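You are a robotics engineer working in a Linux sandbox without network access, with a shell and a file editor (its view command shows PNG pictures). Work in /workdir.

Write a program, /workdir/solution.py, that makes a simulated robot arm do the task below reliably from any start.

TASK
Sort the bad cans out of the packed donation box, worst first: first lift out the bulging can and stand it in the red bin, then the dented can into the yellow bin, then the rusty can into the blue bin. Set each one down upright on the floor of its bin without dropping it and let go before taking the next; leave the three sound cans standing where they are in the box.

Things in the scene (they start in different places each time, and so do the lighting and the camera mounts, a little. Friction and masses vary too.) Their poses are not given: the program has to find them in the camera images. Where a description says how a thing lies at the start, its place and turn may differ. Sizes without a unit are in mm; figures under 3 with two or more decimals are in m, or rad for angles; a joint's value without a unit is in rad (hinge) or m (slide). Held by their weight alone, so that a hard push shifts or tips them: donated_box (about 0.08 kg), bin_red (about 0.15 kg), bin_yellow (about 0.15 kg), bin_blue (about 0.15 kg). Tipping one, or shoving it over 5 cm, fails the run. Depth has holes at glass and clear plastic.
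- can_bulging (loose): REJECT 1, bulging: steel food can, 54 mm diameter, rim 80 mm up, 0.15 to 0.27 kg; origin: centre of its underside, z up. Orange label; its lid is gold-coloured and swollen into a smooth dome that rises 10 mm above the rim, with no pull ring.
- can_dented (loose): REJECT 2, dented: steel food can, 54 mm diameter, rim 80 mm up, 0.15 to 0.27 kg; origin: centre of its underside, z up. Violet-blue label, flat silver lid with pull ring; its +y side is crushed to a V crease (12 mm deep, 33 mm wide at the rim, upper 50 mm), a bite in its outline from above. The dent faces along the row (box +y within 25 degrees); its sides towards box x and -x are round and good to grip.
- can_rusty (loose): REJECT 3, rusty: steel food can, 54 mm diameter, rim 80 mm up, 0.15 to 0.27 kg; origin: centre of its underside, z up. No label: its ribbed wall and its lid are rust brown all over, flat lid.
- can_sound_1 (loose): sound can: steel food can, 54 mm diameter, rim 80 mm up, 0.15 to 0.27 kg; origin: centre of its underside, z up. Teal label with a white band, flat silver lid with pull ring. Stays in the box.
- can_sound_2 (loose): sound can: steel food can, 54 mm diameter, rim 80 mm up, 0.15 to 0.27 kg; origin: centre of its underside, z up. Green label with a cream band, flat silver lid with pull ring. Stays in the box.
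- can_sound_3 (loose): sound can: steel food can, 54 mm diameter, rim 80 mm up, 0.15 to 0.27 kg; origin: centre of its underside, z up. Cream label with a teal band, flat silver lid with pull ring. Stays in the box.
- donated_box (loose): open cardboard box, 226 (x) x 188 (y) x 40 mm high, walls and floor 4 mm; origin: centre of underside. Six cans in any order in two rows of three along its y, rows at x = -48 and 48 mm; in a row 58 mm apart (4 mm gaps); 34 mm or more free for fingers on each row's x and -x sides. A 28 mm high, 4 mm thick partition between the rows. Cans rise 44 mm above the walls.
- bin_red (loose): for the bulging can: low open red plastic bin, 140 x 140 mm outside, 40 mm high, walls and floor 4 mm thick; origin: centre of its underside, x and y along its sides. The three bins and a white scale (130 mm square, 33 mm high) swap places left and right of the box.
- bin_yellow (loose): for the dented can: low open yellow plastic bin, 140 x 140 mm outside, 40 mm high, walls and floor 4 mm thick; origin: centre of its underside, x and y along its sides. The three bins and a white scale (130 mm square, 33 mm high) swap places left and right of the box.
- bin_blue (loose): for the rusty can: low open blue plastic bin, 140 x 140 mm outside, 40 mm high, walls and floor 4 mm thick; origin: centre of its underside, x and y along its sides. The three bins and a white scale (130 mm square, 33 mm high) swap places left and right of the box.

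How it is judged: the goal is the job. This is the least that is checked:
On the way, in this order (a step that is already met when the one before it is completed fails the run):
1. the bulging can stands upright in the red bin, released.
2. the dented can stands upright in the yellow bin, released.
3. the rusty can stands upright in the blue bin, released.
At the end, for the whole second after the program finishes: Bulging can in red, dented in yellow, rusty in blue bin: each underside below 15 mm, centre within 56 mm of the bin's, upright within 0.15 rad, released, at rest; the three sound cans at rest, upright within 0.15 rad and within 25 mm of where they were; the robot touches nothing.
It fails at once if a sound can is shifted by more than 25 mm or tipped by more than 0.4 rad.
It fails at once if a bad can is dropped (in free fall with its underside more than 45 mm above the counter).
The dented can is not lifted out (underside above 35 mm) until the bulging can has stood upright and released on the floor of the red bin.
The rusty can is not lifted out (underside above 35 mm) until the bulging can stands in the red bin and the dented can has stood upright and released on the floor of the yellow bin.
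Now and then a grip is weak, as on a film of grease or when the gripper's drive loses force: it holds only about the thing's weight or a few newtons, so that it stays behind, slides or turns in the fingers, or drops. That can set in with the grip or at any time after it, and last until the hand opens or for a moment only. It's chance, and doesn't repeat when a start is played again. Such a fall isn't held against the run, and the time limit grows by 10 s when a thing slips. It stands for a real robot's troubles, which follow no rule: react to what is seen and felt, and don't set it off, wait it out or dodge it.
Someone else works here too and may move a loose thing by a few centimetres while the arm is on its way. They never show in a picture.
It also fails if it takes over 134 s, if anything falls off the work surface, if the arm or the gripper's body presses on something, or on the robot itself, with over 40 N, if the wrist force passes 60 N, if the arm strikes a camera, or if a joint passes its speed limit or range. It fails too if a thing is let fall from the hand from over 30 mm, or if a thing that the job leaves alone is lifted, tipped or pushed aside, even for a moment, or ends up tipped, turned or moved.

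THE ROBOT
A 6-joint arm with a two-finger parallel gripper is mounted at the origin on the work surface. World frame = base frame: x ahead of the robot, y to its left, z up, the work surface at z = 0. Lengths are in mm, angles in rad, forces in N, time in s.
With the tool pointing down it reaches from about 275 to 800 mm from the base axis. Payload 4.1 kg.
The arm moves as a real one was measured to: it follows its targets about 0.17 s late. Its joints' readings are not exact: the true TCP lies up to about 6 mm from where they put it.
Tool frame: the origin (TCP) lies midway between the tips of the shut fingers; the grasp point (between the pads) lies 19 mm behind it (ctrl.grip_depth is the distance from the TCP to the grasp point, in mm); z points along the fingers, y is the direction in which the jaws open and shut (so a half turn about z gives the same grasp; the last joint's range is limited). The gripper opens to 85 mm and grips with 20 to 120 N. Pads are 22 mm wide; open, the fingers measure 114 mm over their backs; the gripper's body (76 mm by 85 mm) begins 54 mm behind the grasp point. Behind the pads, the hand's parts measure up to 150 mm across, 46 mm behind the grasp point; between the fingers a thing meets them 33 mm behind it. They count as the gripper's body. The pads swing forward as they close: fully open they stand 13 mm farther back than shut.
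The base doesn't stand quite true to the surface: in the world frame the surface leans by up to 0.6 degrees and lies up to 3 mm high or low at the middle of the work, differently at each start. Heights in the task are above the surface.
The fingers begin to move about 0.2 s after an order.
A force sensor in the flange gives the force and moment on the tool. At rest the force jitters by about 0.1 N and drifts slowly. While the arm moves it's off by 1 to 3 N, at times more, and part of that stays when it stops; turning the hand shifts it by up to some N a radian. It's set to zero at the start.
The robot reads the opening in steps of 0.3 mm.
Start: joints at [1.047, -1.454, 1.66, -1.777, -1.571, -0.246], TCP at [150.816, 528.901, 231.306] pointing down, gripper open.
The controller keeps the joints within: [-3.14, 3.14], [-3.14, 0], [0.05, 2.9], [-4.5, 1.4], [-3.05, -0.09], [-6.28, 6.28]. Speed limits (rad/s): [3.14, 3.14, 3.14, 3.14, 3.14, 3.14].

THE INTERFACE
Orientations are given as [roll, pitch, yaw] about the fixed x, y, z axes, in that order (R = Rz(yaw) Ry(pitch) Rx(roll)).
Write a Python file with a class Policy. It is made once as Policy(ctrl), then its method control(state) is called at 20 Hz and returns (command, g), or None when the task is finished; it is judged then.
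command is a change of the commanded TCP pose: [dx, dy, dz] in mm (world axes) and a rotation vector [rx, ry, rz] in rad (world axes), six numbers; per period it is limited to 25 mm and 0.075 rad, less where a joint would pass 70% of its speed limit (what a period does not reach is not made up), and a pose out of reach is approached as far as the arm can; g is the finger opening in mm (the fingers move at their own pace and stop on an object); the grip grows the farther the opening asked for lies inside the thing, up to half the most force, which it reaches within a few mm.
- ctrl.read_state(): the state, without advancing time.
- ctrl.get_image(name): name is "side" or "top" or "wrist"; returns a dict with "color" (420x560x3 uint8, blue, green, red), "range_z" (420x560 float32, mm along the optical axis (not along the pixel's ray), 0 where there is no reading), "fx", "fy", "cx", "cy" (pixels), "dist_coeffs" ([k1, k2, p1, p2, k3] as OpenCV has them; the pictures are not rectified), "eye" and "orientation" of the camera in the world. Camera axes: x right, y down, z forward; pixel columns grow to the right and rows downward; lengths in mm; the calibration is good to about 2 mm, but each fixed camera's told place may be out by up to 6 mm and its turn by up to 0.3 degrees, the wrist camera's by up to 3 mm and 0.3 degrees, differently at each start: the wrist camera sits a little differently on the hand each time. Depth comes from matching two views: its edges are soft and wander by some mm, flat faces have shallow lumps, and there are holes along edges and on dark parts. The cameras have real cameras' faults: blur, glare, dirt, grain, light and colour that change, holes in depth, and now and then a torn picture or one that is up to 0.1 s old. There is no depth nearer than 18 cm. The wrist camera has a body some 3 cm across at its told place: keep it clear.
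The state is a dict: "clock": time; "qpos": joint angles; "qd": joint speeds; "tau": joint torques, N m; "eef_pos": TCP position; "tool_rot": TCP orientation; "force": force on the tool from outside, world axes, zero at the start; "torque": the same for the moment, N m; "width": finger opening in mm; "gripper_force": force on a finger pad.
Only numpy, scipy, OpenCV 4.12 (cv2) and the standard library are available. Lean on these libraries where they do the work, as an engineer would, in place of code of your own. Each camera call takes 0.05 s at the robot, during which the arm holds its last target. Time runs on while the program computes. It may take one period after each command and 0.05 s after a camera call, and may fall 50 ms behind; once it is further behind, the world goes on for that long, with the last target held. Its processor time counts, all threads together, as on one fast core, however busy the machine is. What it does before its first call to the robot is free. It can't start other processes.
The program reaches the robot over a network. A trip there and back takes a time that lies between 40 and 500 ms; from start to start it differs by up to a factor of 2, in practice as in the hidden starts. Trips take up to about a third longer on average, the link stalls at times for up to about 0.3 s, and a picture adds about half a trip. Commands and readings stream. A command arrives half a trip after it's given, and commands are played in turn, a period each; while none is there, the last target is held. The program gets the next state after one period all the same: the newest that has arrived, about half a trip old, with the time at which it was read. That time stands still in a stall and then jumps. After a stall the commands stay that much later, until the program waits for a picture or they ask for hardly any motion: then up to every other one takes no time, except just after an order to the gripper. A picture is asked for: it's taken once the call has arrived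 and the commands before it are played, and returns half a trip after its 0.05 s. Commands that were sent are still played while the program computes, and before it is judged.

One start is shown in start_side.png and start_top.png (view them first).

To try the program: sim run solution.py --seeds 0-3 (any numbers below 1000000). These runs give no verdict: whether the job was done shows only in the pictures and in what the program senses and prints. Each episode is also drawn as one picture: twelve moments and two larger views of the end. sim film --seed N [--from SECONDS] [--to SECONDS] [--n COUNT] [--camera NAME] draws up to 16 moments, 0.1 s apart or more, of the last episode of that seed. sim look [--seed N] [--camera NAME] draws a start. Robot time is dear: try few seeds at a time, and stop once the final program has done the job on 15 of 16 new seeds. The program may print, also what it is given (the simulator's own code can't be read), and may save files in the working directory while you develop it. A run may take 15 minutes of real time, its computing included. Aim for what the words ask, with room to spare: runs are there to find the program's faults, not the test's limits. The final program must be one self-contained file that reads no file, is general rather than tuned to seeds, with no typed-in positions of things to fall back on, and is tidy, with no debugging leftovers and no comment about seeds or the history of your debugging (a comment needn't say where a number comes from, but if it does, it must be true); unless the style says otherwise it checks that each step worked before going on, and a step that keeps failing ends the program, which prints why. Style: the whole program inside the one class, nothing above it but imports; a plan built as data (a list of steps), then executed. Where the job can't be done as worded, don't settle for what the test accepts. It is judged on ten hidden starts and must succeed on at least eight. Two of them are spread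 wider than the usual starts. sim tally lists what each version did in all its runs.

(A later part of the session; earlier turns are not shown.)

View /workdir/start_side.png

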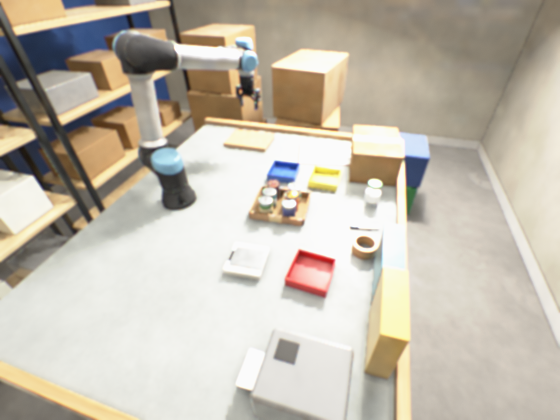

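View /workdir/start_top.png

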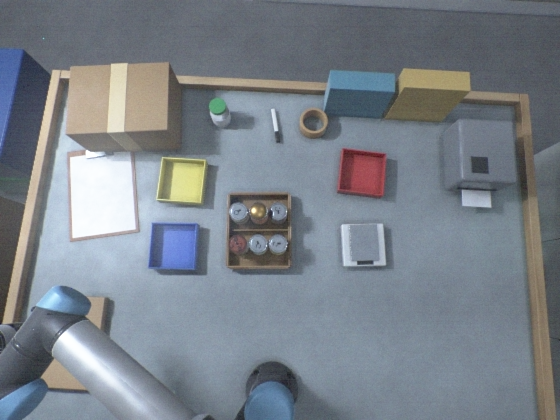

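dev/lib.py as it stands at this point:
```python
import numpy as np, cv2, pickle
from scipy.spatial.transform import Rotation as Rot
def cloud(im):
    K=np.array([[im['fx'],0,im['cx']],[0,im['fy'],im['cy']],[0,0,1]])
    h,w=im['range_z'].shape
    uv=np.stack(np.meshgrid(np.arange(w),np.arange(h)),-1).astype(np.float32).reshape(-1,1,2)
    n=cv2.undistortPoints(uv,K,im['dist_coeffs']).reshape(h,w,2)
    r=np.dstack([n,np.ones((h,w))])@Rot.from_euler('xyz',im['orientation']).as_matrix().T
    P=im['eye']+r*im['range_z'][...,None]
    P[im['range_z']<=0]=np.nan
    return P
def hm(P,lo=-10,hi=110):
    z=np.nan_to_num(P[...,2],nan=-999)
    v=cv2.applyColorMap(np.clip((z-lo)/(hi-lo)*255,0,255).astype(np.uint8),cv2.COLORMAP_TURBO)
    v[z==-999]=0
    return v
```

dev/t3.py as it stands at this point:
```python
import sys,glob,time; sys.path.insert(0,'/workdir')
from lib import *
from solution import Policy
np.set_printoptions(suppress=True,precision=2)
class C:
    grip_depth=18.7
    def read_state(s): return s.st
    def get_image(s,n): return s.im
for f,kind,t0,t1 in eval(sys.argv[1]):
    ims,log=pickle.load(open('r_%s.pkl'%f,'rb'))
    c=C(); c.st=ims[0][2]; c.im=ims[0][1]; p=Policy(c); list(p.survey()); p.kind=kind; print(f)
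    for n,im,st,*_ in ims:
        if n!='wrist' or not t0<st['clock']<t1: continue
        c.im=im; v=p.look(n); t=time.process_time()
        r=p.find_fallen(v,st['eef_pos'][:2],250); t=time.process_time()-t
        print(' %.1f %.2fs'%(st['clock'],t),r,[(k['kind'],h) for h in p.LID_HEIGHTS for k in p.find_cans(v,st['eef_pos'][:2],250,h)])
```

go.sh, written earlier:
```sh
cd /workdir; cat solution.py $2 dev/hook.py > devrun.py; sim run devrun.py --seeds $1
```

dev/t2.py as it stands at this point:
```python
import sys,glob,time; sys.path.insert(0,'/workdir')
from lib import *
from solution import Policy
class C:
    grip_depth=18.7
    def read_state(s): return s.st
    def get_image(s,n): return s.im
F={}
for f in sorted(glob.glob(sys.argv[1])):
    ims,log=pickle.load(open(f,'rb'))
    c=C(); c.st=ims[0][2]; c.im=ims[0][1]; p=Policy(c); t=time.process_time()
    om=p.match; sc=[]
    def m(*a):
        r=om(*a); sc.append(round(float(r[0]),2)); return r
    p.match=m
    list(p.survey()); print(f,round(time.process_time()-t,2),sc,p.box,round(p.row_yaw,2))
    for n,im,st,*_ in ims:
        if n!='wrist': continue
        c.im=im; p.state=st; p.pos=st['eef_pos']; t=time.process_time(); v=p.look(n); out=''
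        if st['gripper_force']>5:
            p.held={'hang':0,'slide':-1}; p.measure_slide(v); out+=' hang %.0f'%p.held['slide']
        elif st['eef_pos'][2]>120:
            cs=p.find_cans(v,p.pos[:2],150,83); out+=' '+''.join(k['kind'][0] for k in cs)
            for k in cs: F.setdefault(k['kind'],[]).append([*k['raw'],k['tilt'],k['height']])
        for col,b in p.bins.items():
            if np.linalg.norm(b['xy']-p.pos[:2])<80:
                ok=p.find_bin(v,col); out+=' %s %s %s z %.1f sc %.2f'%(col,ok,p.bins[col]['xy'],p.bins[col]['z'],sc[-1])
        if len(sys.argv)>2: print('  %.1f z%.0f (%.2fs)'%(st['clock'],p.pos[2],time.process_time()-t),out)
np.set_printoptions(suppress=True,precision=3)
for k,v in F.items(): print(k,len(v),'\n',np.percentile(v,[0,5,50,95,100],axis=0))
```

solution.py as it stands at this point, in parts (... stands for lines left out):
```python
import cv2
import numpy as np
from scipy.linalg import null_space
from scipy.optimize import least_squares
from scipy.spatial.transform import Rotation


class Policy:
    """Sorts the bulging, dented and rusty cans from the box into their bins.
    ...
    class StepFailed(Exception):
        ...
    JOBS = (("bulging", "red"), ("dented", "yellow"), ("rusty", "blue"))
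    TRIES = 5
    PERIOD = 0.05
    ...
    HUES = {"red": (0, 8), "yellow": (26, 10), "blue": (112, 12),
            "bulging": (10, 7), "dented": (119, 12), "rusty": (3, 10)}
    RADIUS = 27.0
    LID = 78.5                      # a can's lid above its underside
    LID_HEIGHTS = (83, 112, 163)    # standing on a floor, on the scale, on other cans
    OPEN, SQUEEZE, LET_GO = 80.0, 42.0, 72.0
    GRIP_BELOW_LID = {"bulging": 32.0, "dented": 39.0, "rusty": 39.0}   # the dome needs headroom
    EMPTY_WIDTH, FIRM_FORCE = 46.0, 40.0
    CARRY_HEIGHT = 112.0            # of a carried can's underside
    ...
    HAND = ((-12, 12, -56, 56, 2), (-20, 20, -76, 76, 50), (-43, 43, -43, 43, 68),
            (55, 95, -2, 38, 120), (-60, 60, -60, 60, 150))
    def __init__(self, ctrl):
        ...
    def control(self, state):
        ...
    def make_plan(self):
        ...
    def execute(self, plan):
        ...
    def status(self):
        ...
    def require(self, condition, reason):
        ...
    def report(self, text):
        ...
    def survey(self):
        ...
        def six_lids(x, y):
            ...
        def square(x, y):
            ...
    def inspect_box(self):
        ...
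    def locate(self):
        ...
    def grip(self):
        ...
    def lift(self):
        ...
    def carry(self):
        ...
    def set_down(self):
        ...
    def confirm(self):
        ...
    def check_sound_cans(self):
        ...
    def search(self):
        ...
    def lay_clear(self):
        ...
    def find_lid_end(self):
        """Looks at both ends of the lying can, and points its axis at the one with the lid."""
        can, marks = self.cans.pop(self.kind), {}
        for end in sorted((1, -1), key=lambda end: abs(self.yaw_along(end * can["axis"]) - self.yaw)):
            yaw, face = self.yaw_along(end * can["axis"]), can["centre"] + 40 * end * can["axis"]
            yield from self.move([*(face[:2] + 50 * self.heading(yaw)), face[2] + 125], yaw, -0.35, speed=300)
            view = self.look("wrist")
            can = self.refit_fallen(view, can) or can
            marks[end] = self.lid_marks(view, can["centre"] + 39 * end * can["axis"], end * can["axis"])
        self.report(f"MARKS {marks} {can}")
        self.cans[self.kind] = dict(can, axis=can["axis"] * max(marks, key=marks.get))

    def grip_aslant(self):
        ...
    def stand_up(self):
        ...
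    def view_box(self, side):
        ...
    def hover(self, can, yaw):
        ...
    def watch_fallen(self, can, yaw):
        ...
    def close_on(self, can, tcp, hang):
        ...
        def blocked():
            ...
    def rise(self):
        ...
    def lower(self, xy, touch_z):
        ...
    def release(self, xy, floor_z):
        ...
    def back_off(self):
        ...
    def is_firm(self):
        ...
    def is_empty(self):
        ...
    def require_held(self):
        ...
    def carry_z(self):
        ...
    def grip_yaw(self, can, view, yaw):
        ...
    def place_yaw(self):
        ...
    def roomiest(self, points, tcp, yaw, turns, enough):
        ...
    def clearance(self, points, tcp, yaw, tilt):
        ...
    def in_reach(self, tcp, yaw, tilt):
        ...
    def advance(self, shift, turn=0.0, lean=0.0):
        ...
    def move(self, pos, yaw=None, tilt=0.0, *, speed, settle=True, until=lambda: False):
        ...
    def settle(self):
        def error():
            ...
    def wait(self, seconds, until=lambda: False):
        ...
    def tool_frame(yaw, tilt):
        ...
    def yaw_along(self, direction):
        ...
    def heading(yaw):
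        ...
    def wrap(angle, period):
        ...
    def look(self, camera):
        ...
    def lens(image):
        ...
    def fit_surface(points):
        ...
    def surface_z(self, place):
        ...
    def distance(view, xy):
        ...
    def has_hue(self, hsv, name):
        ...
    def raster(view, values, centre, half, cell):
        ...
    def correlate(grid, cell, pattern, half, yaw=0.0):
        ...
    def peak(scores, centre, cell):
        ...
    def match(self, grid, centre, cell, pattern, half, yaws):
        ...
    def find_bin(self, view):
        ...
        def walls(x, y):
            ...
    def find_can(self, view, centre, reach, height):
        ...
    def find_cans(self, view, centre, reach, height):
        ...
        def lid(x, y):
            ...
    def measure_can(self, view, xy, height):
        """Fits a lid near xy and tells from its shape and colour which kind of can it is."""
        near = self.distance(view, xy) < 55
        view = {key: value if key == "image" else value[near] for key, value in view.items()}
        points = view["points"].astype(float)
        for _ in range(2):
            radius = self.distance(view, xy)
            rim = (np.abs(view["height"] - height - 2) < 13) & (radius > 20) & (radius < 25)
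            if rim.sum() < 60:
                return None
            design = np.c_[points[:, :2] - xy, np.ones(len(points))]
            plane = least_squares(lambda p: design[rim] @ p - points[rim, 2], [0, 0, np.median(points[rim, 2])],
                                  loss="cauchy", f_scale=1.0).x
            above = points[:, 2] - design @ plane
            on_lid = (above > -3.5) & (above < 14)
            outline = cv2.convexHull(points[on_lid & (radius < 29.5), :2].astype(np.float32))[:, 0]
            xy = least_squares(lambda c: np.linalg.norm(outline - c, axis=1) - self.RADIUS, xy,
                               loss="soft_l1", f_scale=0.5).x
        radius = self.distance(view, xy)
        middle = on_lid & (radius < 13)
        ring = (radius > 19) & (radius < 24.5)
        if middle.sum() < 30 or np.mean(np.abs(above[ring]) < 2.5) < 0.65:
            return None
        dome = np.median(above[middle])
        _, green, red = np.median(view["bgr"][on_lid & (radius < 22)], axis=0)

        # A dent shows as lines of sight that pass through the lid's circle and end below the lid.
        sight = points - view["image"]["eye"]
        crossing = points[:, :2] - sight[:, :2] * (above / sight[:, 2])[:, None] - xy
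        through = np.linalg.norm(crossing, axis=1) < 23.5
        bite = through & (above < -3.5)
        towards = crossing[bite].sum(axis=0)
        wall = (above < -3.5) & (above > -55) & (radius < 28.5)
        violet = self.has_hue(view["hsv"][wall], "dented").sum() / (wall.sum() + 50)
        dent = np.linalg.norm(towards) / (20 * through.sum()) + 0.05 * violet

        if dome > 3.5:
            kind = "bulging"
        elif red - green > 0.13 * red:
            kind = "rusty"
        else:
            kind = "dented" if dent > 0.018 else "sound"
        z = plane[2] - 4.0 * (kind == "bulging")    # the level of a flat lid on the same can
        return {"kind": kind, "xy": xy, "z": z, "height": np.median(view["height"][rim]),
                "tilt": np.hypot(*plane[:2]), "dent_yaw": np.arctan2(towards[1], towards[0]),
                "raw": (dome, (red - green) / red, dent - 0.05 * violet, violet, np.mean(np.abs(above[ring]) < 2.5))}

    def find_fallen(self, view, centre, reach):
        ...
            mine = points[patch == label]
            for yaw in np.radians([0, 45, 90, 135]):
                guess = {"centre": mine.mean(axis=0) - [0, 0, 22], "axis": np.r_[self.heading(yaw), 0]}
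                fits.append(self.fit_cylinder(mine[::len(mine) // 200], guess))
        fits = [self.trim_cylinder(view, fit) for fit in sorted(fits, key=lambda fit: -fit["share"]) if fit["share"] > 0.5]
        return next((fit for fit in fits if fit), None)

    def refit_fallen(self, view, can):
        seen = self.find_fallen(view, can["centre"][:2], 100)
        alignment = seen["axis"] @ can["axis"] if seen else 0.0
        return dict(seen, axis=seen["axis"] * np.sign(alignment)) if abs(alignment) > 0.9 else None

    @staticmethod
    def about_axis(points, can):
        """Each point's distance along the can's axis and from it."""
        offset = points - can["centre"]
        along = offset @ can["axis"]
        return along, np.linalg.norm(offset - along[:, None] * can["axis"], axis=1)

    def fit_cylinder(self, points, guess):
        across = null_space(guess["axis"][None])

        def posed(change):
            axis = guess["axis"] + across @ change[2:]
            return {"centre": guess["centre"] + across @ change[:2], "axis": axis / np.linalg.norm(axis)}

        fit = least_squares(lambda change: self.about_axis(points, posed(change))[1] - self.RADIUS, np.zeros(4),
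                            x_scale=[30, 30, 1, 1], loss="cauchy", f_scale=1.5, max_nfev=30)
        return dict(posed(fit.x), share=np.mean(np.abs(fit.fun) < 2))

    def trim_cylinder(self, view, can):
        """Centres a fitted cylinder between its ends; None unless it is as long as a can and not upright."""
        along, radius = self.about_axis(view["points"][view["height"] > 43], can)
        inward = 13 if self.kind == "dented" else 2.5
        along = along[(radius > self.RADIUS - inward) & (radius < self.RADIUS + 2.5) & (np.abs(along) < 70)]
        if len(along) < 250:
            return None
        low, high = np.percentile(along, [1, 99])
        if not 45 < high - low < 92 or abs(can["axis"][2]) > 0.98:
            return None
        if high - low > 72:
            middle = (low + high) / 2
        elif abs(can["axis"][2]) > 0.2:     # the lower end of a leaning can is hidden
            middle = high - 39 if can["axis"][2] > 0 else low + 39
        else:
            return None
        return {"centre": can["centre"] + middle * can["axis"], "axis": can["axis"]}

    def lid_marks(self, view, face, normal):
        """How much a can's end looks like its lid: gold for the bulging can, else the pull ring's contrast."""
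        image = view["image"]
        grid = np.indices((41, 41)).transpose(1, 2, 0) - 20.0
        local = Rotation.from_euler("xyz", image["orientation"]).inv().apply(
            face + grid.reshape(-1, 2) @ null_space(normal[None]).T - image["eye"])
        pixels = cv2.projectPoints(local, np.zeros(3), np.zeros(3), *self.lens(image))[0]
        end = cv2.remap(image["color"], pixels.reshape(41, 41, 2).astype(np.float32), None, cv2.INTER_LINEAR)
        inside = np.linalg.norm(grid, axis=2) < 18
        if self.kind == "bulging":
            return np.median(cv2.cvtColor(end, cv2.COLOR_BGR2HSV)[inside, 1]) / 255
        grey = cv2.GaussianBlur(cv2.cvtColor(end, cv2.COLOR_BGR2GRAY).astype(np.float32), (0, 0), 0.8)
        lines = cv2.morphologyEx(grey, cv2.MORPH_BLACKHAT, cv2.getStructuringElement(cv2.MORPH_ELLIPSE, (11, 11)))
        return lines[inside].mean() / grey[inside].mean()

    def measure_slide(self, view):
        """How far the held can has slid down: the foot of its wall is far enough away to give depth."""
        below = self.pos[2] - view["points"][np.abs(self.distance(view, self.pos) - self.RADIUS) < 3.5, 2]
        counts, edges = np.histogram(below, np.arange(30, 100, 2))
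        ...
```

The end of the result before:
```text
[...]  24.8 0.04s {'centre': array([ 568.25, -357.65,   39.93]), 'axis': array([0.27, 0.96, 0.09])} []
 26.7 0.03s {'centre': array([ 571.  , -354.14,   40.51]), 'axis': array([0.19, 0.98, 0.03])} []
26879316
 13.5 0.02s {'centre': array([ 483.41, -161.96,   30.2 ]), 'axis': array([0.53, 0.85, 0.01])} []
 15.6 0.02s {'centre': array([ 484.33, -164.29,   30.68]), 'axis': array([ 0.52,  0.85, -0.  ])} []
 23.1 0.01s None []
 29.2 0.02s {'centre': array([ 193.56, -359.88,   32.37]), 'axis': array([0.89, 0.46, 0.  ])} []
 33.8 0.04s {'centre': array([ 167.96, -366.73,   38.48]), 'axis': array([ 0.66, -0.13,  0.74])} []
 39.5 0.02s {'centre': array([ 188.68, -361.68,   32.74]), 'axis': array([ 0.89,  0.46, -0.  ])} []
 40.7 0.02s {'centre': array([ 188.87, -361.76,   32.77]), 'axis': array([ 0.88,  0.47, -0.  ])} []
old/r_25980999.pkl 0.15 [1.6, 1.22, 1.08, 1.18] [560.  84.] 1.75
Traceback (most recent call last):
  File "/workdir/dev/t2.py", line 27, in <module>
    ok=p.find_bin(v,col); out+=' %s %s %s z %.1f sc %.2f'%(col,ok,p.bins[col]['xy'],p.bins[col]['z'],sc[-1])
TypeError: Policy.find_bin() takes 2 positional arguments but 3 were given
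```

```bash
cd /workdir/dev; sed -i 's/ok=p.find_bin(v,col)/p.colour=col; ok=p.find_bin(v)/' t2.py; python3 t2.py 'old/r_26[3]*.pkl' | tail -24; cat > t5.py <<'E'
import sys; sys.path.insert(0,'/workdir')
from lib import *
from solution import Policy
class C:
    def read_state(s): return s.st
    def get_image(s,n): return s.im
ims,log=pickle.load(open('r_26821954.pkl','rb'))
c=C(); c.st=ims[0][2]; c.im=ims[0][1]; p=Policy(c); list(p.survey()); p.kind='dented'
t=[]
for n,im,st,_ in ims:
    if round(st['clock'],1) in (13.6,42.6,43.8):
        c.im=im; v=p.look(n); m=p.distance(v,[552,-200])<70; P=v['points'][m]; h=v['height'][m]; hue=p.has_hue(v['hsv'][m],'dented')
        I=np.zeros((700,560,3),np.uint8)
        col=cv2.applyColorMap(np.clip((h-20)/45*255,0,255).astype(np.uint8),cv2.COLORMAP_TURBO)[:,0]
        for q,k,hh,u in zip(P,col,h,hue):
            cv2.circle(I,(int((q[0]-552)*3+280),int((q[1]+200)*3+220)),1,k.tolist(),-1)
            if u: cv2.circle(I,(int((q[0]-552)*3+280),int(690-hh*3)),0,(255,int(np.clip((q[1]+240)*3,0,255)),100),-1)
        t.append(I)
        ot=p.trim_cylinder
        def tr(view,can):
            a,r=p.about_axis(view['points'][view['height']>43],can); a=a[(r>14)&(r<29.5)&(abs(a)<70)]; print(can,np.percentile(a,[1,99])); return ot(view,can)
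        p.trim_cylinder=tr; print(p.find_fallen(v,np.array([552,-200.]),100)); p.trim_cylinder=ot
cv2.imwrite('v.png',np.hstack(t))
E
python3 t5.py
```

View /workdir/dev/v.png

```text
sound 40 
 [[ 0.413 -0.128  0.     0.     0.931  0.003 80.812]
 [ 0.54  -0.128  0.     0.     0.994  0.004 80.885]
 [ 0.642  0.02   0.     0.     0.997  0.009 82.143]
 [ 0.752  0.061  0.     0.002  0.999  0.017 83.171]
 [ 0.855  0.067  0.     0.009  1.     0.02  83.753]]
bulging 12 
 [[ 6.47   0.075  0.     0.     0.821  0.005 85.821]
 [ 6.502  0.085  0.     0.     0.823  0.007 86.064]
 [ 6.584  0.193  0.     0.     0.857  0.023 86.727]
 [ 6.774  0.229  0.001  0.     0.87   0.046 87.509]
 [ 6.837  0.233  0.003  0.     0.875  0.047 87.732]]
rusty 17 
 [[ 0.411  0.315  0.     0.     0.96   0.002 81.632]
 [ 0.502  0.317  0.     0.     0.989  0.003 81.655]
 [ 0.681  0.357  0.     0.     0.999  0.01  82.081]
 [ 0.733  0.443  0.     0.753  1.     0.016 83.591]
 [ 0.765  0.451  0.     0.871  1.     0.017 83.81 ]]
dented 18 
 [[ 0.309 -0.129  0.032  0.     0.758  0.006 81.589]
 [ 0.452 -0.126  0.036  0.     0.76   0.006 81.62 ]
 [ 0.643  0.027  0.053  0.496  0.806  0.013 82.278]
 [ 0.745  0.06   0.067  0.7    0.989  0.035 82.99 ]
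 [ 0.759  0.064  0.075  0.747  0.989  0.049 83.14 ]]
Traceback (most recent call last):
  File "/workdir/dev/t5.py", line 22, in <module>
    p.trim_cylinder=tr; print(p.find_fallen(v,np.array([552,-200.]),100)); p.trim_cylinder=ot
                              ~~~~~~~~~~~~~^^^^^^^^^^^^^^^^^^^^^^^^^^^^^
  File "/workdir/solution.py", line 762, in find_fallen
    fits = [self.trim_cylinder(view, fit) for fit in sorted(fits, key=lambda fit: -fit["share"]) if fit["share"] > 0.5]
            ~~~~~~~~~~~~~~~~~~^^^^^^^^^^^
  File "/workdir/dev/t5.py", line 21, in tr
    a,r=p.about_axis(view['points'][view['height']>43],can); a=a[(r>14)&(r<29.5)&(abs(a)<70)]; print(can,np.percentile(a,[1,99])); return ot(view,can)
                                                                                                         ~~~~~~~~~~~~~^^^^^^^^^^
IndexError: index -1 is out of bounds for axis 0 with size 0
```

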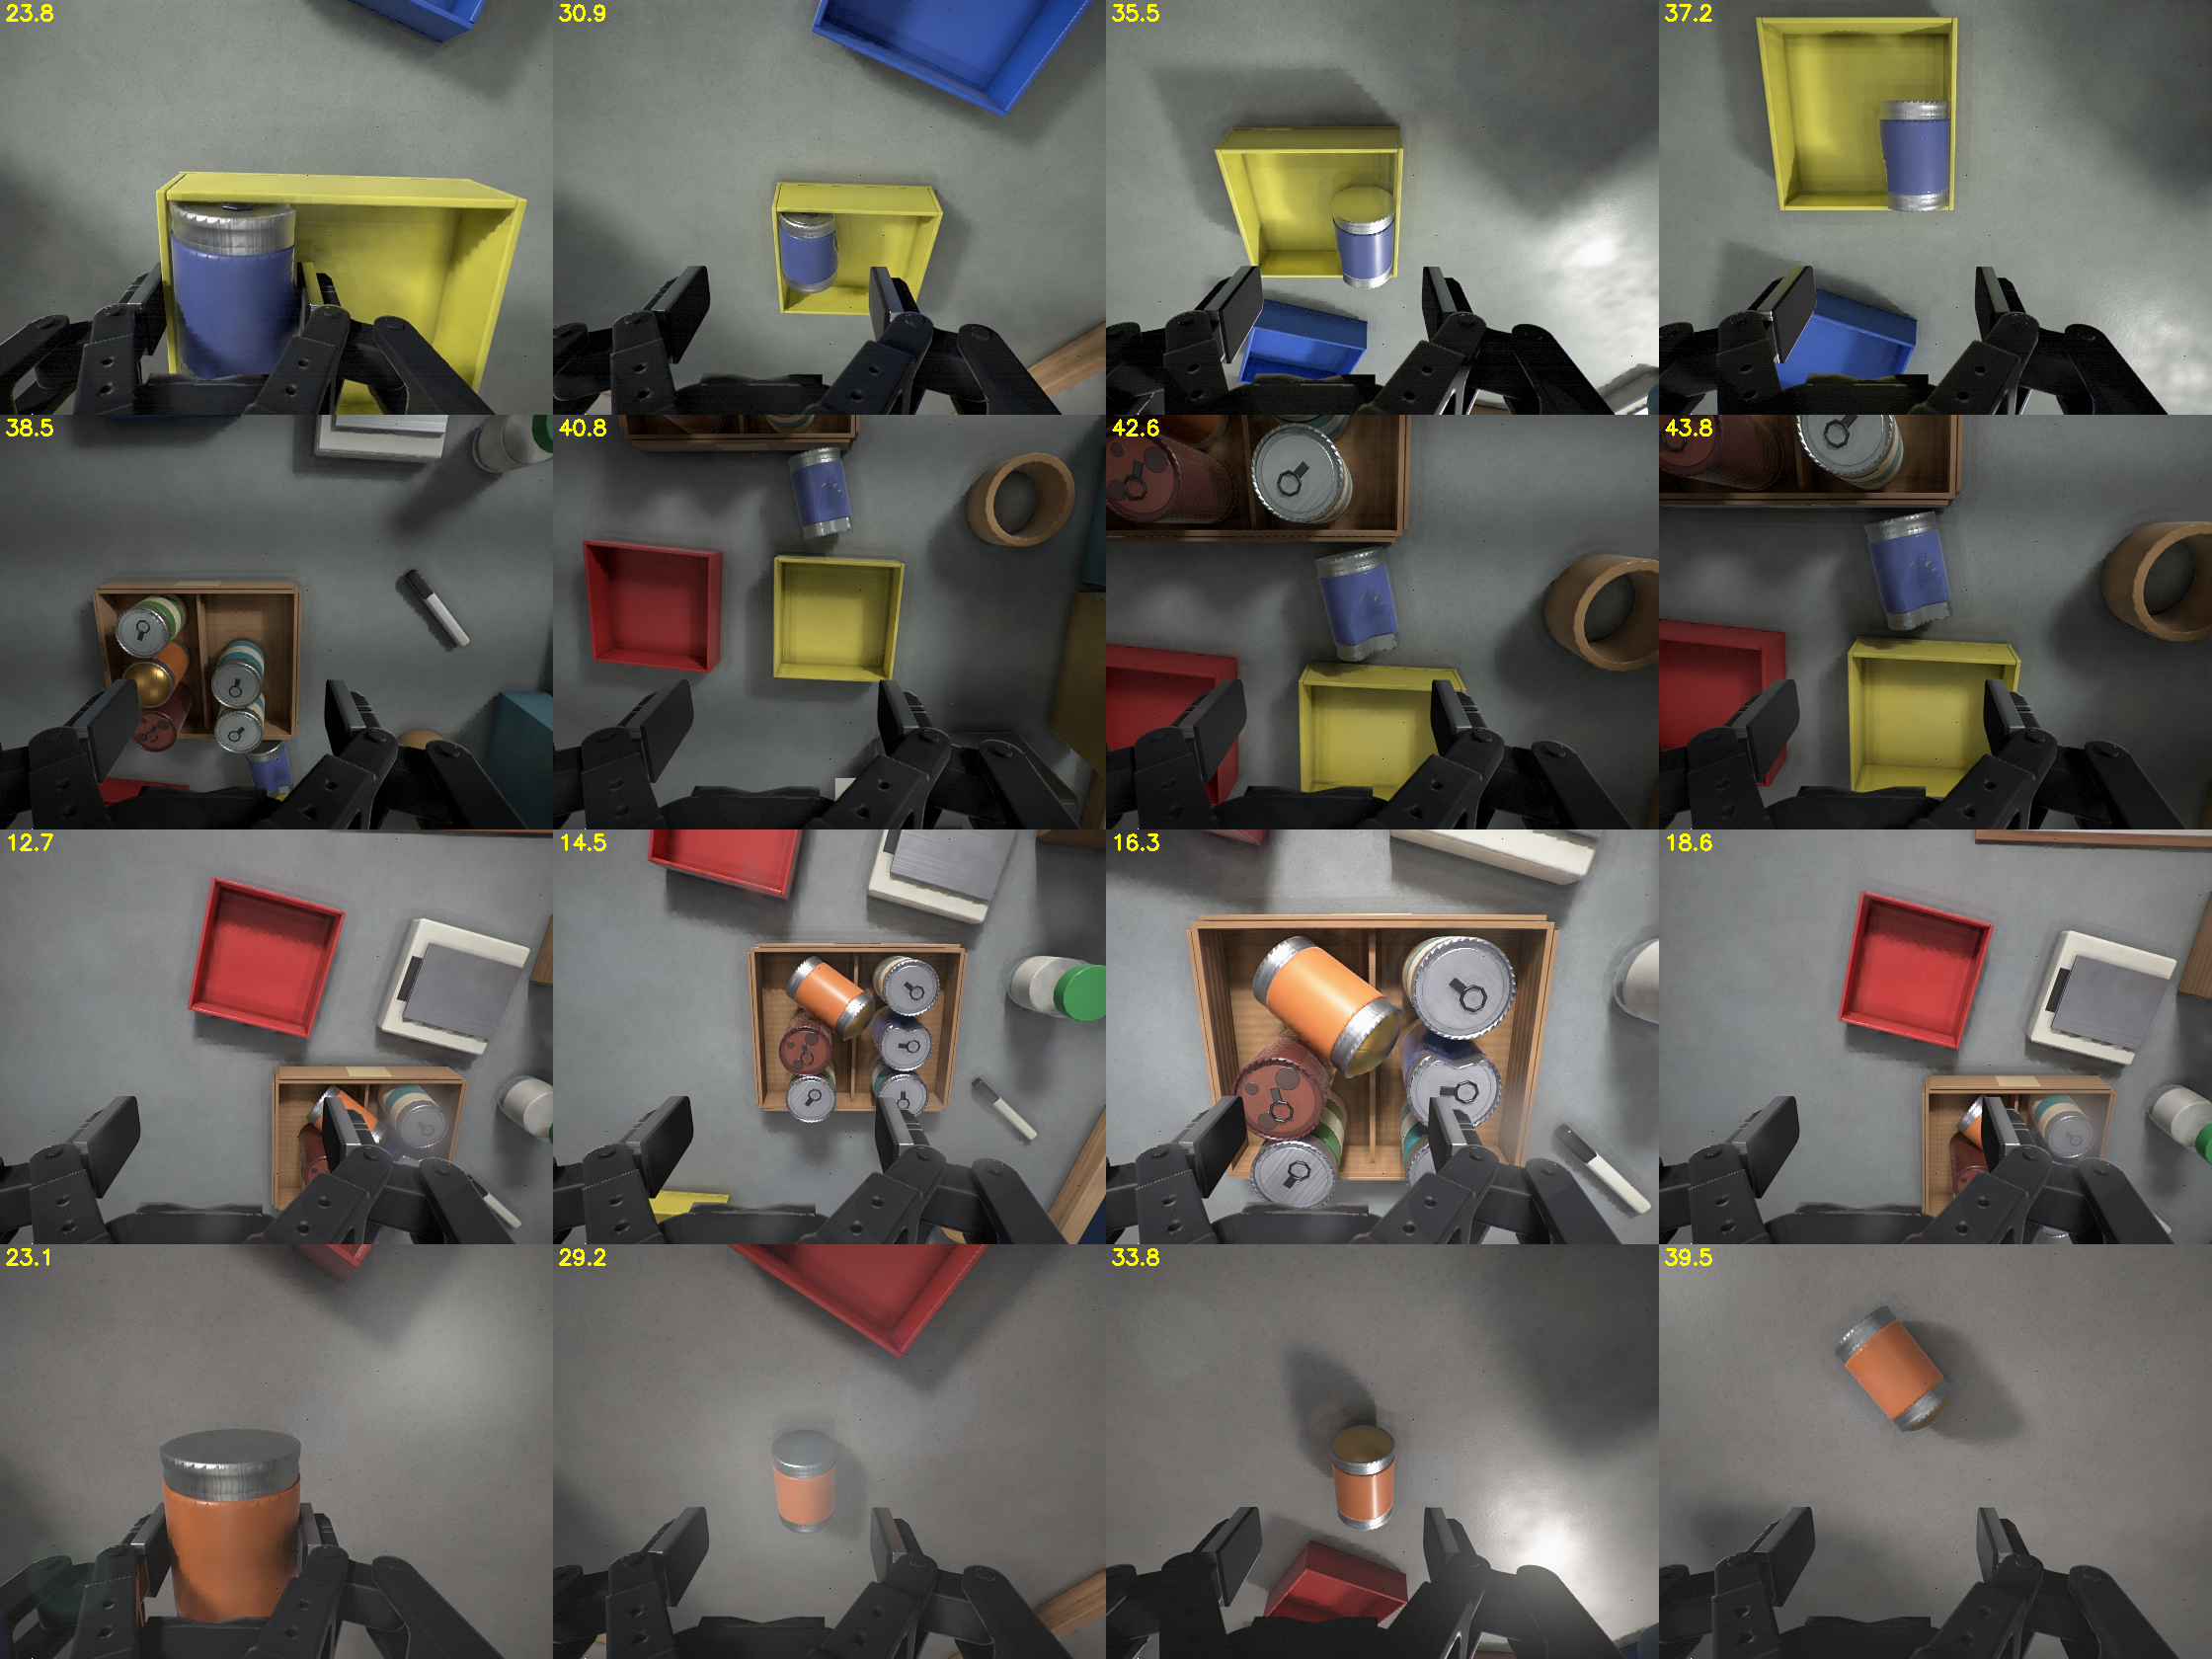

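```bash
cd /workdir/dev; sed -i 's/print(can,np.percentile(a,\[1,99\]))/print(can,len(a) and np.percentile(a,[1,99]))/' t5.py; sed -i '2a np.set_printoptions(precision=2,suppress=True)' t5.py; python3 t5.py; wc -l ../solution.py
```

View /workdir/dev/v.png

```text
{'centre': array([ 550.92, 5201.43,  517.13]), 'axis': array([ 0.  , -1.  , -0.09]), 'share': np.float64(0.7399103139013453)} 0
{'centre': array([ 551.51, -217.09,   33.27]), 'axis': array([0.  , 1.  , 0.09]), 'share': np.float64(0.7399103139013453)} [-33.15  20.02]
{'centre': array([ 551.51, -216.49,   33.32]), 'axis': array([0.  , 1.  , 0.09]), 'share': np.float64(0.7399103139013453)} [-33.75  19.42]
{'centre': array([ 551.51, -215.9 ,   33.38]), 'axis': array([0.  , 1.  , 0.09]), 'share': np.float64(0.7399103139013453)} [-34.35  18.82]
None
{'centre': array([ 552.26, -206.77,   34.57]), 'axis': array([-0.03,  1.  ,  0.08]), 'share': np.float64(0.8530805687203792)} [-42.35  61.72]
{'centre': array([ 552.29, -207.77,   34.5 ]), 'axis': array([-0.03,  1.  ,  0.08]), 'share': np.float64(0.8530805687203792)} [-41.35  61.03]
{'centre': array([ 552.32, -208.71,   34.42]), 'axis': array([-0.03,  1.  ,  0.08]), 'share': np.float64(0.8530805687203792)} [-40.4  39.5]
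{'centre': array([  553.26, 15077.8 ,  1297.79]), 'axis': array([0.  , 1.  , 0.08]), 'share': np.float64(0.8483412322274881)} 0
{'centre': array([ 552.33, -209.16,   34.39]), 'axis': array([-0.03,  1.  ,  0.08])}
{'centre': array([  553.04, 13092.75,  1127.43]), 'axis': array([0.  , 1.  , 0.08]), 'share': np.float64(0.8317307692307693)} 0
{'centre': array([ 552.62, -207.42,   34.67]), 'axis': array([-0.04,  1.  ,  0.07]), 'share': np.float64(0.8269230769230769)} [-41.11  65.86]
{'centre': array([ 552.64, -207.84,   34.64]), 'axis': array([-0.04,  1.  ,  0.07]), 'share': np.float64(0.8269230769230769)} [-40.69  66.01]
{'centre': array([ 552.66, -208.23,   34.61]), 'axis': array([-0.04,  1.  ,  0.07]), 'share': np.float64(0.8269230769230769)} [-40.3   66.26]
None
829 ../solution.py
```

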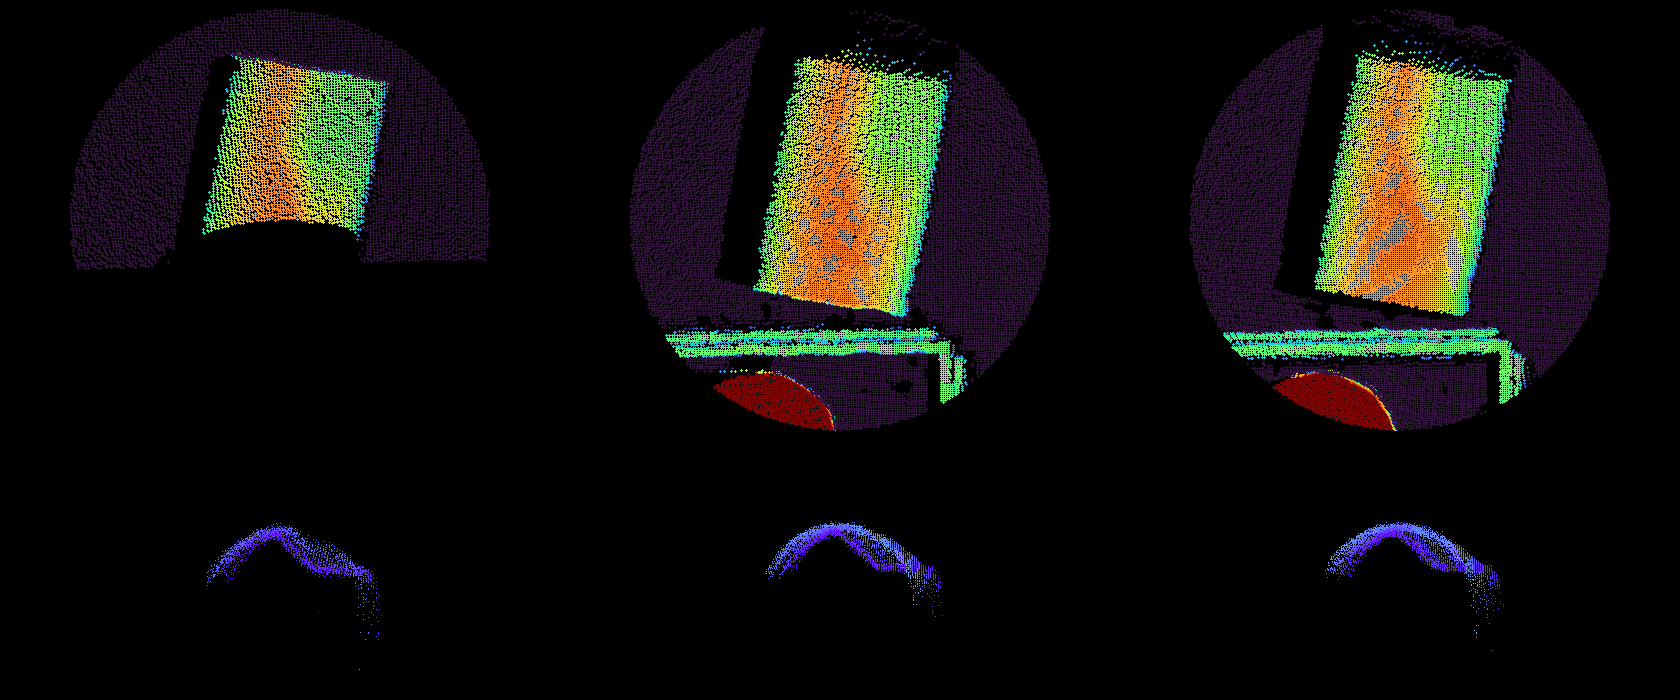

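```bash
cd /workdir; python3 - <<'E'
s=open('solution.py').read()
def rep(a,b):
    global s
    assert s.count(a)==1,a
    s=s.replace(a,b)
def between(a,b,new):
    global s
    i=s.index(a); j=s.index(b,i); s=s[:i]+new+s[j:]
between('        fits = []\n','    def refit_fallen','''        raised, fits = view["points"][view["height"] > 42].astype(float), []
        for label in np.flatnonzero(np.bincount(patch) > 250):
            mine = points[patch == label]
            guesses = [{"centre": mine.mean(axis=0) - [0, 0, 22], "axis": np.r_[self.heading(yaw), 0]}
                       for yaw in np.radians([0, 45, 90, 135])]
            can = max((self.fit_cylinder(mine, guess) for guess in guesses), key=lambda fit: fit["share"])
            body = self.body_points(raised, can) if can["share"] > 0.5 else []
            if len(body) > 250:
                fits.append((len(body), self.centre_cylinder(body, self.fit_cylinder(body, can))))
        return max((fit for fit in fits if fit[1]), key=lambda fit: fit[0], default=(0, None))[1]

''')
between('    def fit_cylinder','    def lid_marks','''    def fit_cylinder(self, points, guess):
        """Fits a can's wall around the points; those inside it count little, as they may lie in a dent."""
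        points, across = points[::len(points) // 250], null_space(guess["axis"][None])

        def posed(change):
            axis = guess["axis"] + across @ change[2:]
            return {"centre": guess["centre"] + across @ change[:2], "axis": axis / np.linalg.norm(axis)}

        def misfit(change, inward):
            outside = self.about_axis(points, posed(change))[1] - self.RADIUS
            return np.where(outside > 0, outside, inward * np.tanh(outside / inward))

        change = np.zeros(4)
        for inward in (10.0, 0.8):
            change = least_squares(misfit, change, args=(inward,), x_scale=[30, 30, 1, 1], loss="soft_l1", max_nfev=25).x
        can = posed(change)
        along, radius = self.about_axis(points, can)
        return dict(can, centre=can["centre"] + along.mean() * can["axis"], share=np.mean(np.abs(radius - self.RADIUS) < 2))

    def body_points(self, points, can):
        """The points on a fitted can's wall, as far along its axis as they run on without a gap."""
        along, radius = self.about_axis(points, can)
        inward = 13 if self.kind == "dented" else 3
        wall = (radius > self.RADIUS - inward) & (radius < self.RADIUS + 3) & (np.abs(along) < 70)
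        slices = ((along[wall] + 70) // 2).astype(int)
        counts = np.bincount(slices, minlength=70)
        runs = ndimage.label(counts > 0.2 * counts[35])[0]
        return points[wall][runs[slices] == runs[35]]

    def centre_cylinder(self, body, can):
        """Centres a fitted can between its ends; None unless it is as long as a can and not upright."""
        low, high = np.percentile(self.about_axis(body, can)[0], [1, 99])
        if not 45 < high - low < 92 or abs(can["axis"][2]) > 0.98:
            return None
        if high - low > 72:
            middle = (low + high) / 2
        elif abs(can["axis"][2]) > 0.2:     # the lower end of a leaning can is hidden
            middle = high - 39 if can["axis"][2] > 0 else low + 39
        else:
            return None
        return {"centre": can["centre"] + middle * can["axis"], "axis": can["axis"]}

''')
rep('from scipy.linalg','from scipy import ndimage\nfrom scipy.linalg')
rep('+ 0.05 * violet\n','+ 0.014 * violet\n')
rep('dent - 0.05 * violet','dent - 0.014 * violet')
rep('dent > 0.018','dent > 0.015')
rep('< 2.5) < 0.65','< 2.5) < 0.6')
open('solution.py','w').write(s)
E
cd dev; cp old/r_26447591.pkl old/r_26697486.pkl old/r_26686193.pkl .; python3 t3.py "[('26821954','dented',12,46),('26863566','bulging',12,20),('26681619','dented',12,30),('26879316','bulging',12,45),('26447591','bulging',12,23),('26697486','rusty',40,52),('26686193','dented',12,27)]" | sed 's/\[(.*//'
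```

```text
26821954
 13.6 0.06s None []
 15.7 0.11s None 
 17.3 0.09s None 
 19.1 0.05s None 
 21.4 0.06s {'centre': array([ 555.76, -212.09,   36.19]), 'axis': array([-0.19,  0.98, -0.02])} []
 23.1 0.06s None []
 25.1 0.10s None 
 26.8 0.09s None 
 28.6 0.05s None 
 31.1 0.05s {'centre': array([ 555.31, -211.7 ,   36.13]), 'axis': array([-0.18,  0.98, -0.02])} []
 32.8 0.06s None []
 34.8 0.11s None 
 36.6 0.09s None 
 38.5 0.05s None 
 40.8 0.06s {'centre': array([ 555.44, -211.9 ,   35.98]), 'axis': array([-0.19,  0.98, -0.01])} []
 42.6 0.08s {'centre': array([ 555.63, -210.96,   36.27]), 'axis': array([-0.2 ,  0.98, -0.02])} 
 43.8 0.07s {'centre': array([ 555.55, -211.  ,   35.9 ]), 'axis': array([-0.18,  0.98, -0.  ])} 
 45.8 0.06s None []
26863566
 12.7 0.06s {'centre': array([543.46, 129.19,  49.4 ]), 'axis': array([ 0.87, -0.32,  0.38])} 
 14.5 0.11s {'centre': array([544.42, 128.89,  48.47]), 'axis': array([ 0.85, -0.34,  0.41])} 
 16.3 0.07s {'centre': array([544.04, 129.43,  48.27]), 'axis': array([ 0.85, -0.34,  0.4 ])} 
 18.6 0.02s None 
26681619
 13.5 0.05s {'centre': array([ 570.1 , -360.46,   42.16]), 'axis': array([ 0.12,  0.99, -0.03])} []
 15.5 0.05s None []
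 20.2 0.05s None []
 24.8 0.06s {'centre': array([ 569.92, -359.83,   41.83]), 'axis': array([ 0.14,  0.99, -0.01])} []
 26.7 0.05s None []
26879316
 13.5 0.05s {'centre': array([ 483.56, -161.84,   30.65]), 'axis': array([0.52, 0.85, 0.01])} []
 15.6 0.04s {'centre': array([ 484.39, -164.46,   30.87]), 'axis': array([ 0.52,  0.86, -0.01])} []
 23.1 0.01s None []
 29.2 0.04s None []
 33.8 0.09s None []
 39.5 0.04s {'centre': array([ 188.63, -361.83,   32.84]), 'axis': array([ 0.88,  0.47, -0.01])} []
 40.7 0.04s {'centre': array([ 188.77, -361.79,   32.86]), 'axis': array([ 0.88,  0.47, -0.01])} []
26447591
 12.5 0.04s {'centre': array([355.87, 251.07,  53.76]), 'axis': array([ 0.76,  0.25, -0.6 ])} []
 15.3 0.07s {'centre': array([356.44, 250.39,  53.56]), 'axis': array([ 0.76,  0.26, -0.6 ])} 
 17.1 0.06s {'centre': array([355.82, 250.94,  53.66]), 'axis': array([ 0.77,  0.25, -0.59])} []
 19.8 0.07s {'centre': array([355.7 , 250.14,  53.53]), 'axis': array([ 0.76,  0.25, -0.6 ])} []
 22.2 0.07s {'centre': array([355.51, 249.69,  53.38]), 'axis': array([ 0.77,  0.24, -0.59])} 
26697486
 41.2 0.04s {'centre': array([331.82, 312.73,  37.01]), 'axis': array([ 1.  , -0.09, -0.  ])} []
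 44.1 0.04s None []
 48.6 0.04s {'centre': array([334.17, 314.18,  36.74]), 'axis': array([ 1.  , -0.08,  0.01])} []
 50.3 0.04s {'centre': array([331.92, 314.59,  36.79]), 'axis': array([ 1.  , -0.07, -0.  ])} []
26686193
 13.0 0.05s {'centre': array([491.1 , 142.83,  25.16]), 'axis': array([0.26, 0.96, 0.12])} []
 14.8 0.04s {'centre': array([490.08, 143.56,  26.04]), 'axis': array([0.26, 0.96, 0.11])} []
 19.5 0.08s {'centre': array([483.2 , 143.04,  24.95]), 'axis': array([0.25, 0.96, 0.13])} 
 24.1 0.09s {'centre': array([489.38, 141.21,  24.79]), 'axis': array([0.27, 0.96, 0.12])} 
 25.1 0.08s {'centre': array([489.44, 141.18,  24.9 ]), 'axis': array([0.27, 0.96, 0.12])} 
 26.9 0.05s {'centre': array([491.11, 142.37,  25.18]), 'axis': array([0.26, 0.96, 0.13])} []
```

```bash
cd /workdir/dev; cat > t6.py <<'E'
import sys; sys.path.insert(0,'/workdir')
from lib import *
from solution import Policy
np.set_printoptions(precision=2,suppress=True)
class C:
    def read_state(s): return s.st
    def get_image(s,n): return s.im
for f,kind,ts in [('26821954','dented',(15.7,25.1)),('26681619','dented',(15.5,26.7)),('26879316','bulging',(29.2,33.8))]:
  ims,log=pickle.load(open('r_%s.pkl'%f,'rb'))
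  c=C(); c.st=ims[0][2]; c.im=ims[0][1]; p=Policy(c); list(p.survey()); p.kind=kind
  of=p.fit_cylinder; oc=p.centre_cylinder
  def ff(P,g): r=of(P,g); print('   fit',len(P),r); return r
  def cc(b,k): print('   len',np.percentile(p.about_axis(b,k)[0],[1,99])); return oc(b,k)
  p.fit_cylinder=ff; p.centre_cylinder=cc
  for n,im,st,_ in ims:
    if round(st['clock'],1) in ts:
        c.im=im; print(f,st['clock']); print(p.find_fallen(p.look(n),st['eef_pos'][:2],250))
E
python3 t6.py
```

```text
26821954 15.6917
   fit 1462 {'centre': array([ 552.23, -206.12,   36.18]), 'axis': array([0.  , 1.  , 0.08]), 'share': np.float64(0.6655290102389079)}
   fit 1462 {'centre': array([ 554.47, -207.52,   36.55]), 'axis': array([-0.19,  0.98,  0.  ]), 'share': np.float64(0.7610921501706485)}
   fit 1462 {'centre': array([ 554.47, -207.52,   36.55]), 'axis': array([-0.19,  0.98,  0.  ]), 'share': np.float64(0.7610921501706485)}
   fit 1462 {'centre': array([ 554.47, -207.52,   36.55]), 'axis': array([-0.19,  0.98,  0.  ]), 'share': np.float64(0.7610921501706485)}
   fit 2235 {'centre': array([ 553.53, -202.49,   36.51]), 'axis': array([-0.18,  0.98, -0.01]), 'share': np.float64(0.75)}
   len [-40.74  31.19]
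None
26821954 25.125
   fit 1464 {'centre': array([ 553.29, -206.51,   36.27]), 'axis': array([0.  , 1.  , 0.06]), 'share': np.float64(0.7201365187713311)}
   fit 1464 {'centre': array([ 554.35, -207.63,   36.51]), 'axis': array([-0.16,  0.99,  0.  ]), 'share': np.float64(0.7679180887372014)}
   fit 1464 {'centre': array([ 554.35, -207.63,   36.51]), 'axis': array([-0.16,  0.99,  0.  ]), 'share': np.float64(0.7679180887372014)}
   fit 1464 {'centre': array([ 554.35, -207.63,   36.51]), 'axis': array([-0.16,  0.99,  0.  ]), 'share': np.float64(0.7679180887372014)}
   fit 2193 {'centre': array([ 553.52, -202.52,   36.5 ]), 'axis': array([-0.18,  0.98, -0.02]), 'share': np.float64(0.76)}
   len [-39.14  30.8 ]
None
26681619 15.4833
   fit 1752 {'centre': array([ 572.55, -356.93,   54.55]), 'axis': array([ 0.97, -0.08, -0.23]), 'share': np.float64(0.08366533864541832)}
   fit 1752 {'centre': array([ 571.22, -354.69,   41.26]), 'axis': array([ 0.13,  0.99, -0.01]), 'share': np.float64(0.7808764940239044)}
   fit 1752 {'centre': array([ 571.22, -354.69,   41.26]), 'axis': array([ 0.13,  0.99, -0.01]), 'share': np.float64(0.7808764940239044)}
   fit 1752 {'centre': array([ 572.55, -356.93,   54.55]), 'axis': array([-0.97,  0.08,  0.23]), 'share': np.float64(0.08366533864541832)}
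   fit 2944 {'centre': array([ 572.78, -344.05,   41.01]), 'axis': array([ 0.14,  0.99, -0.03]), 'share': np.float64(0.7350746268656716)}
   len [-38.03  24.76]
None
26681619 26.7333
   fit 1773 {'centre': array([ 573.  , -356.5 ,   53.19]), 'axis': array([ 0.96, -0.07, -0.26]), 'share': np.float64(0.1062992125984252)}
   fit 1773 {'centre': array([ 571.62, -354.61,   41.26]), 'axis': array([ 0.14,  0.99, -0.01]), 'share': np.float64(0.7519685039370079)}
   fit 1773 {'centre': array([ 571.62, -354.61,   41.26]), 'axis': array([ 0.14,  0.99, -0.01]), 'share': np.float64(0.7519685039370079)}
   fit 1773 {'centre': array([ 573.  , -356.5 ,   53.19]), 'axis': array([-0.96,  0.07,  0.26]), 'share': np.float64(0.1062992125984252)}
   fit 2979 {'centre': array([ 573.08, -343.81,   41.12]), 'axis': array([ 0.14,  0.99, -0.03]), 'share': np.float64(0.7380073800738007)}
   len [-38.25  24.84]
None
26879316 29.2167
   fit 1892 {'centre': array([ 197.26, -357.89,   32.52]), 'axis': array([ 0.89,  0.46, -0.  ]), 'share': np.float64(1.0)}
   fit 1892 {'centre': array([ 197.26, -357.89,   32.52]), 'axis': array([ 0.89,  0.46, -0.  ]), 'share': np.float64(1.0)}
   fit 1892 {'centre': array([ 197.26, -357.89,   32.52]), 'axis': array([ 0.89,  0.46, -0.  ]), 'share': np.float64(1.0)}
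   fit 1892 {'centre': array([ 197.26, -357.89,   32.52]), 'axis': array([-0.89, -0.46,  0.  ]), 'share': np.float64(1.0)}
   fit 2715 {'centre': array([ 204.21, -354.09,   32.4 ]), 'axis': array([ 0.88,  0.47, -0.02]), 'share': np.float64(0.9816176470588235)}
   len [-38.9   25.71]
None
26879316 33.8417
   fit 443 {'centre': array([ 166.68, -366.7 ,   37.58]), 'axis': array([ 0.64, -0.17,  0.75]), 'share': np.float64(0.9887133182844243)}
   fit 443 {'centre': array([ 166.06, -366.77,   36.63]), 'axis': array([0.25, 0.66, 0.71]), 'share': np.float64(0.9841986455981941)}
   fit 443 {'centre': array([ 166.06, -366.77,   36.63]), 'axis': array([0.25, 0.66, 0.71]), 'share': np.float64(0.9841986455981941)}
   fit 443 {'centre': array([ 166.68, -366.7 ,   37.58]), 'axis': array([-0.64,  0.17, -0.75]), 'share': np.float64(0.9887133182844243)}
   fit 1024 {'centre': array([ 166.32, -366.69,   37.23]), 'axis': array([ 0.7, -0.1,  0.7]), 'share': np.float64(0.89453125)}
   len [-10.51  12.65]
   fit 1872 {'centre': array([ 179.9 , -359.23,   32.04]), 'axis': array([ 0.88,  0.47, -0.02]), 'share': np.float64(1.0)}
   fit 1872 {'centre': array([ 179.9 , -359.23,   32.04]), 'axis': array([ 0.88,  0.47, -0.02]), 'share': np.float64(1.0)}
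   fit 1872 {'centre': array([ 180.52, -358.54,   48.28]), 'axis': array([-1.  ,  0.  ,  0.04]), 'share': np.float64(0.03731343283582089)}
   fit 1872 {'centre': array([ 179.9 , -359.23,   32.04]), 'axis': array([-0.88, -0.47,  0.02]), 'share': np.float64(1.0)}
   fit 2704 {'centre': array([ 173.08, -362.86,   31.98]), 'axis': array([ 0.89,  0.46, -0.  ]), 'share': np.float64(0.985239852398524)}
   len [-26.09  35.48]
None
```

```bash
cd /workdir; sed -i 's/face\[:2\] + 50 \* self.heading(yaw)), face\[2\] + 125\], yaw, -0.35/face[:2] + 25 * self.heading(yaw)), face[2] + 125], yaw, -0.5/; s/if high - low > 72:/if high - low > 68:/' solution.py; rm dev/r_*; sed -i "s/^SKIP=.*/SKIP=('bulging','rusty')/" dev/drop.py; bash dev/go.sh 12-15 dev/drop.py | cut -c1-220
```

```text
seed 12: ran (59.75 s, 0.27 s of it while the program computed)
  peaks (forces smoothed over 0.04 s; joint_speed as a share of its limit): {'wrist_N': 9.5, 'joint_speed': 0.59}
  printed:
      10.7 s  INJECT 0.71
      11.8 s  carry failed: the dented can slipped out of the fingers
      13.5 s  found the dented can fallen
      15.3 s  OPT [(4, 0), (6, 9), (4, -9), (6, 18), (4, -18), (6, 26), (0, -26)] rise -0.01 spot [ 110. -390.]
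      33.5 s  MARKS {1: np.float32(0.0055296924), -1: np.float32(0.10074146)} {'centre': array([ 102.01793941, -380.06400378,   30.83544345]), 'axis': array([0.96539606, 0.25998501, 0.02045088])}
      57.9 s  the dented can stands in the yellow bin, 4 mm off centre
      57.9 s  finished
    LOG 27046806
seed 13: ran (59.5 s, 0.38 s of it while the program computed)
  peaks (forces smoothed over 0.04 s; joint_speed as a share of its limit): {'wrist_N': 11.02, 'joint_speed': 0.36}; upsets: ['bin_red was moved 32 mm at 1.4 s']
  printed:
      10.3 s  INJECT 0.83
      12.7 s  set_down failed: the dented can slipped out of the fingers
      15.0 s  found the dented can fallen
      16.8 s  OPT [(3, 0), (3, 9), (3, -9), (3, 18), (3, -18), (3, 26), (3, -26)] rise -0.00 spot [ 250. -500.]
      34.8 s  MARKS {1: np.float32(0.003711364), -1: np.float32(0.07344383)} {'centre': array([ 245.27703596, -496.8456682 ,   30.8688614 ]), 'axis': array([ 0.87581956,  0.48261098, -0.00517182])}
      57.7 s  the dented can stands in the yellow bin, 1 mm off centre
      57.7 s  finished
    LOG 27053765
seed 14: ran (61.28 s, 0.95 s of it while the program computed)
  peaks (forces smoothed over 0.04 s; joint_speed as a share of its limit): {'wrist_N': 8.31, 'joint_speed': 0.47}
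  printed:
      12.7 s  lift failed: the grip is weak
      25.4 s  INJECT 0.14
      27.2 s  carry failed: the dented can slipped out of the fingers
      38.0 s  search failed: the dented can is nowhere to be seen
      48.7 s  search failed: the dented can is nowhere to be seen
      59.3 s  search failed: the dented can is nowhere to be seen
      59.7 s  giving up, search failed 3 times: the dented can is nowhere to be seen
    LOG 27058179
seed 15: ran (69.1 s, 0.48 s of it while the program computed)
  peaks (forces smoothed over 0.04 s; joint_speed as a share of its limit): {'wrist_N': 19.46, 'joint_speed': 0.65}
  printed:
      10.0 s  INJECT 0.22
      11.6 s  carry failed: the dented can slipped out of the fingers
      15.3 s  found the dented can fallen
      19.4 s  OPT [(0, 0), (0, 9), (0, -9), (0, 18), (0, -18), (0, 26), (0, -26)] rise -0.02 spot [ 130. -380.]
      19.4 s  lay_clear failed: no room to grip the fallen dented can
      24.2 s  found the dented can fallen
      27.0 s  OPT [(6, 0), (6, 9), (6, -9), (6, 18), (6, -18), (6, 26), (6, -26)] rise -0.01 spot [ 130. -380.]
      46.5 s  MARKS {1: np.float32(0.06333208), -1: np.float32(0.004039704)} {'centre': array([ 133.62658214, -377.92597696,   25.72567101]), 'axis': array([-9.48984057e-01, -3.15323888e-01, -3.24090077e-04])}
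      67.3 s  the dented can stands in the yellow bin, 2 mm off centre
      67.3 s  finished
    LOG 27055843
seed 12 drawn, picture: /workdir/pics/film_27_12.png
seed 13 drawn, picture: /workdir/pics/film_27_13.png
seed 14 drawn, picture: /workdir/pics/film_27_14.png
seed 15 drawn, picture: /workdir/pics/film_27_15.png
4 run
```

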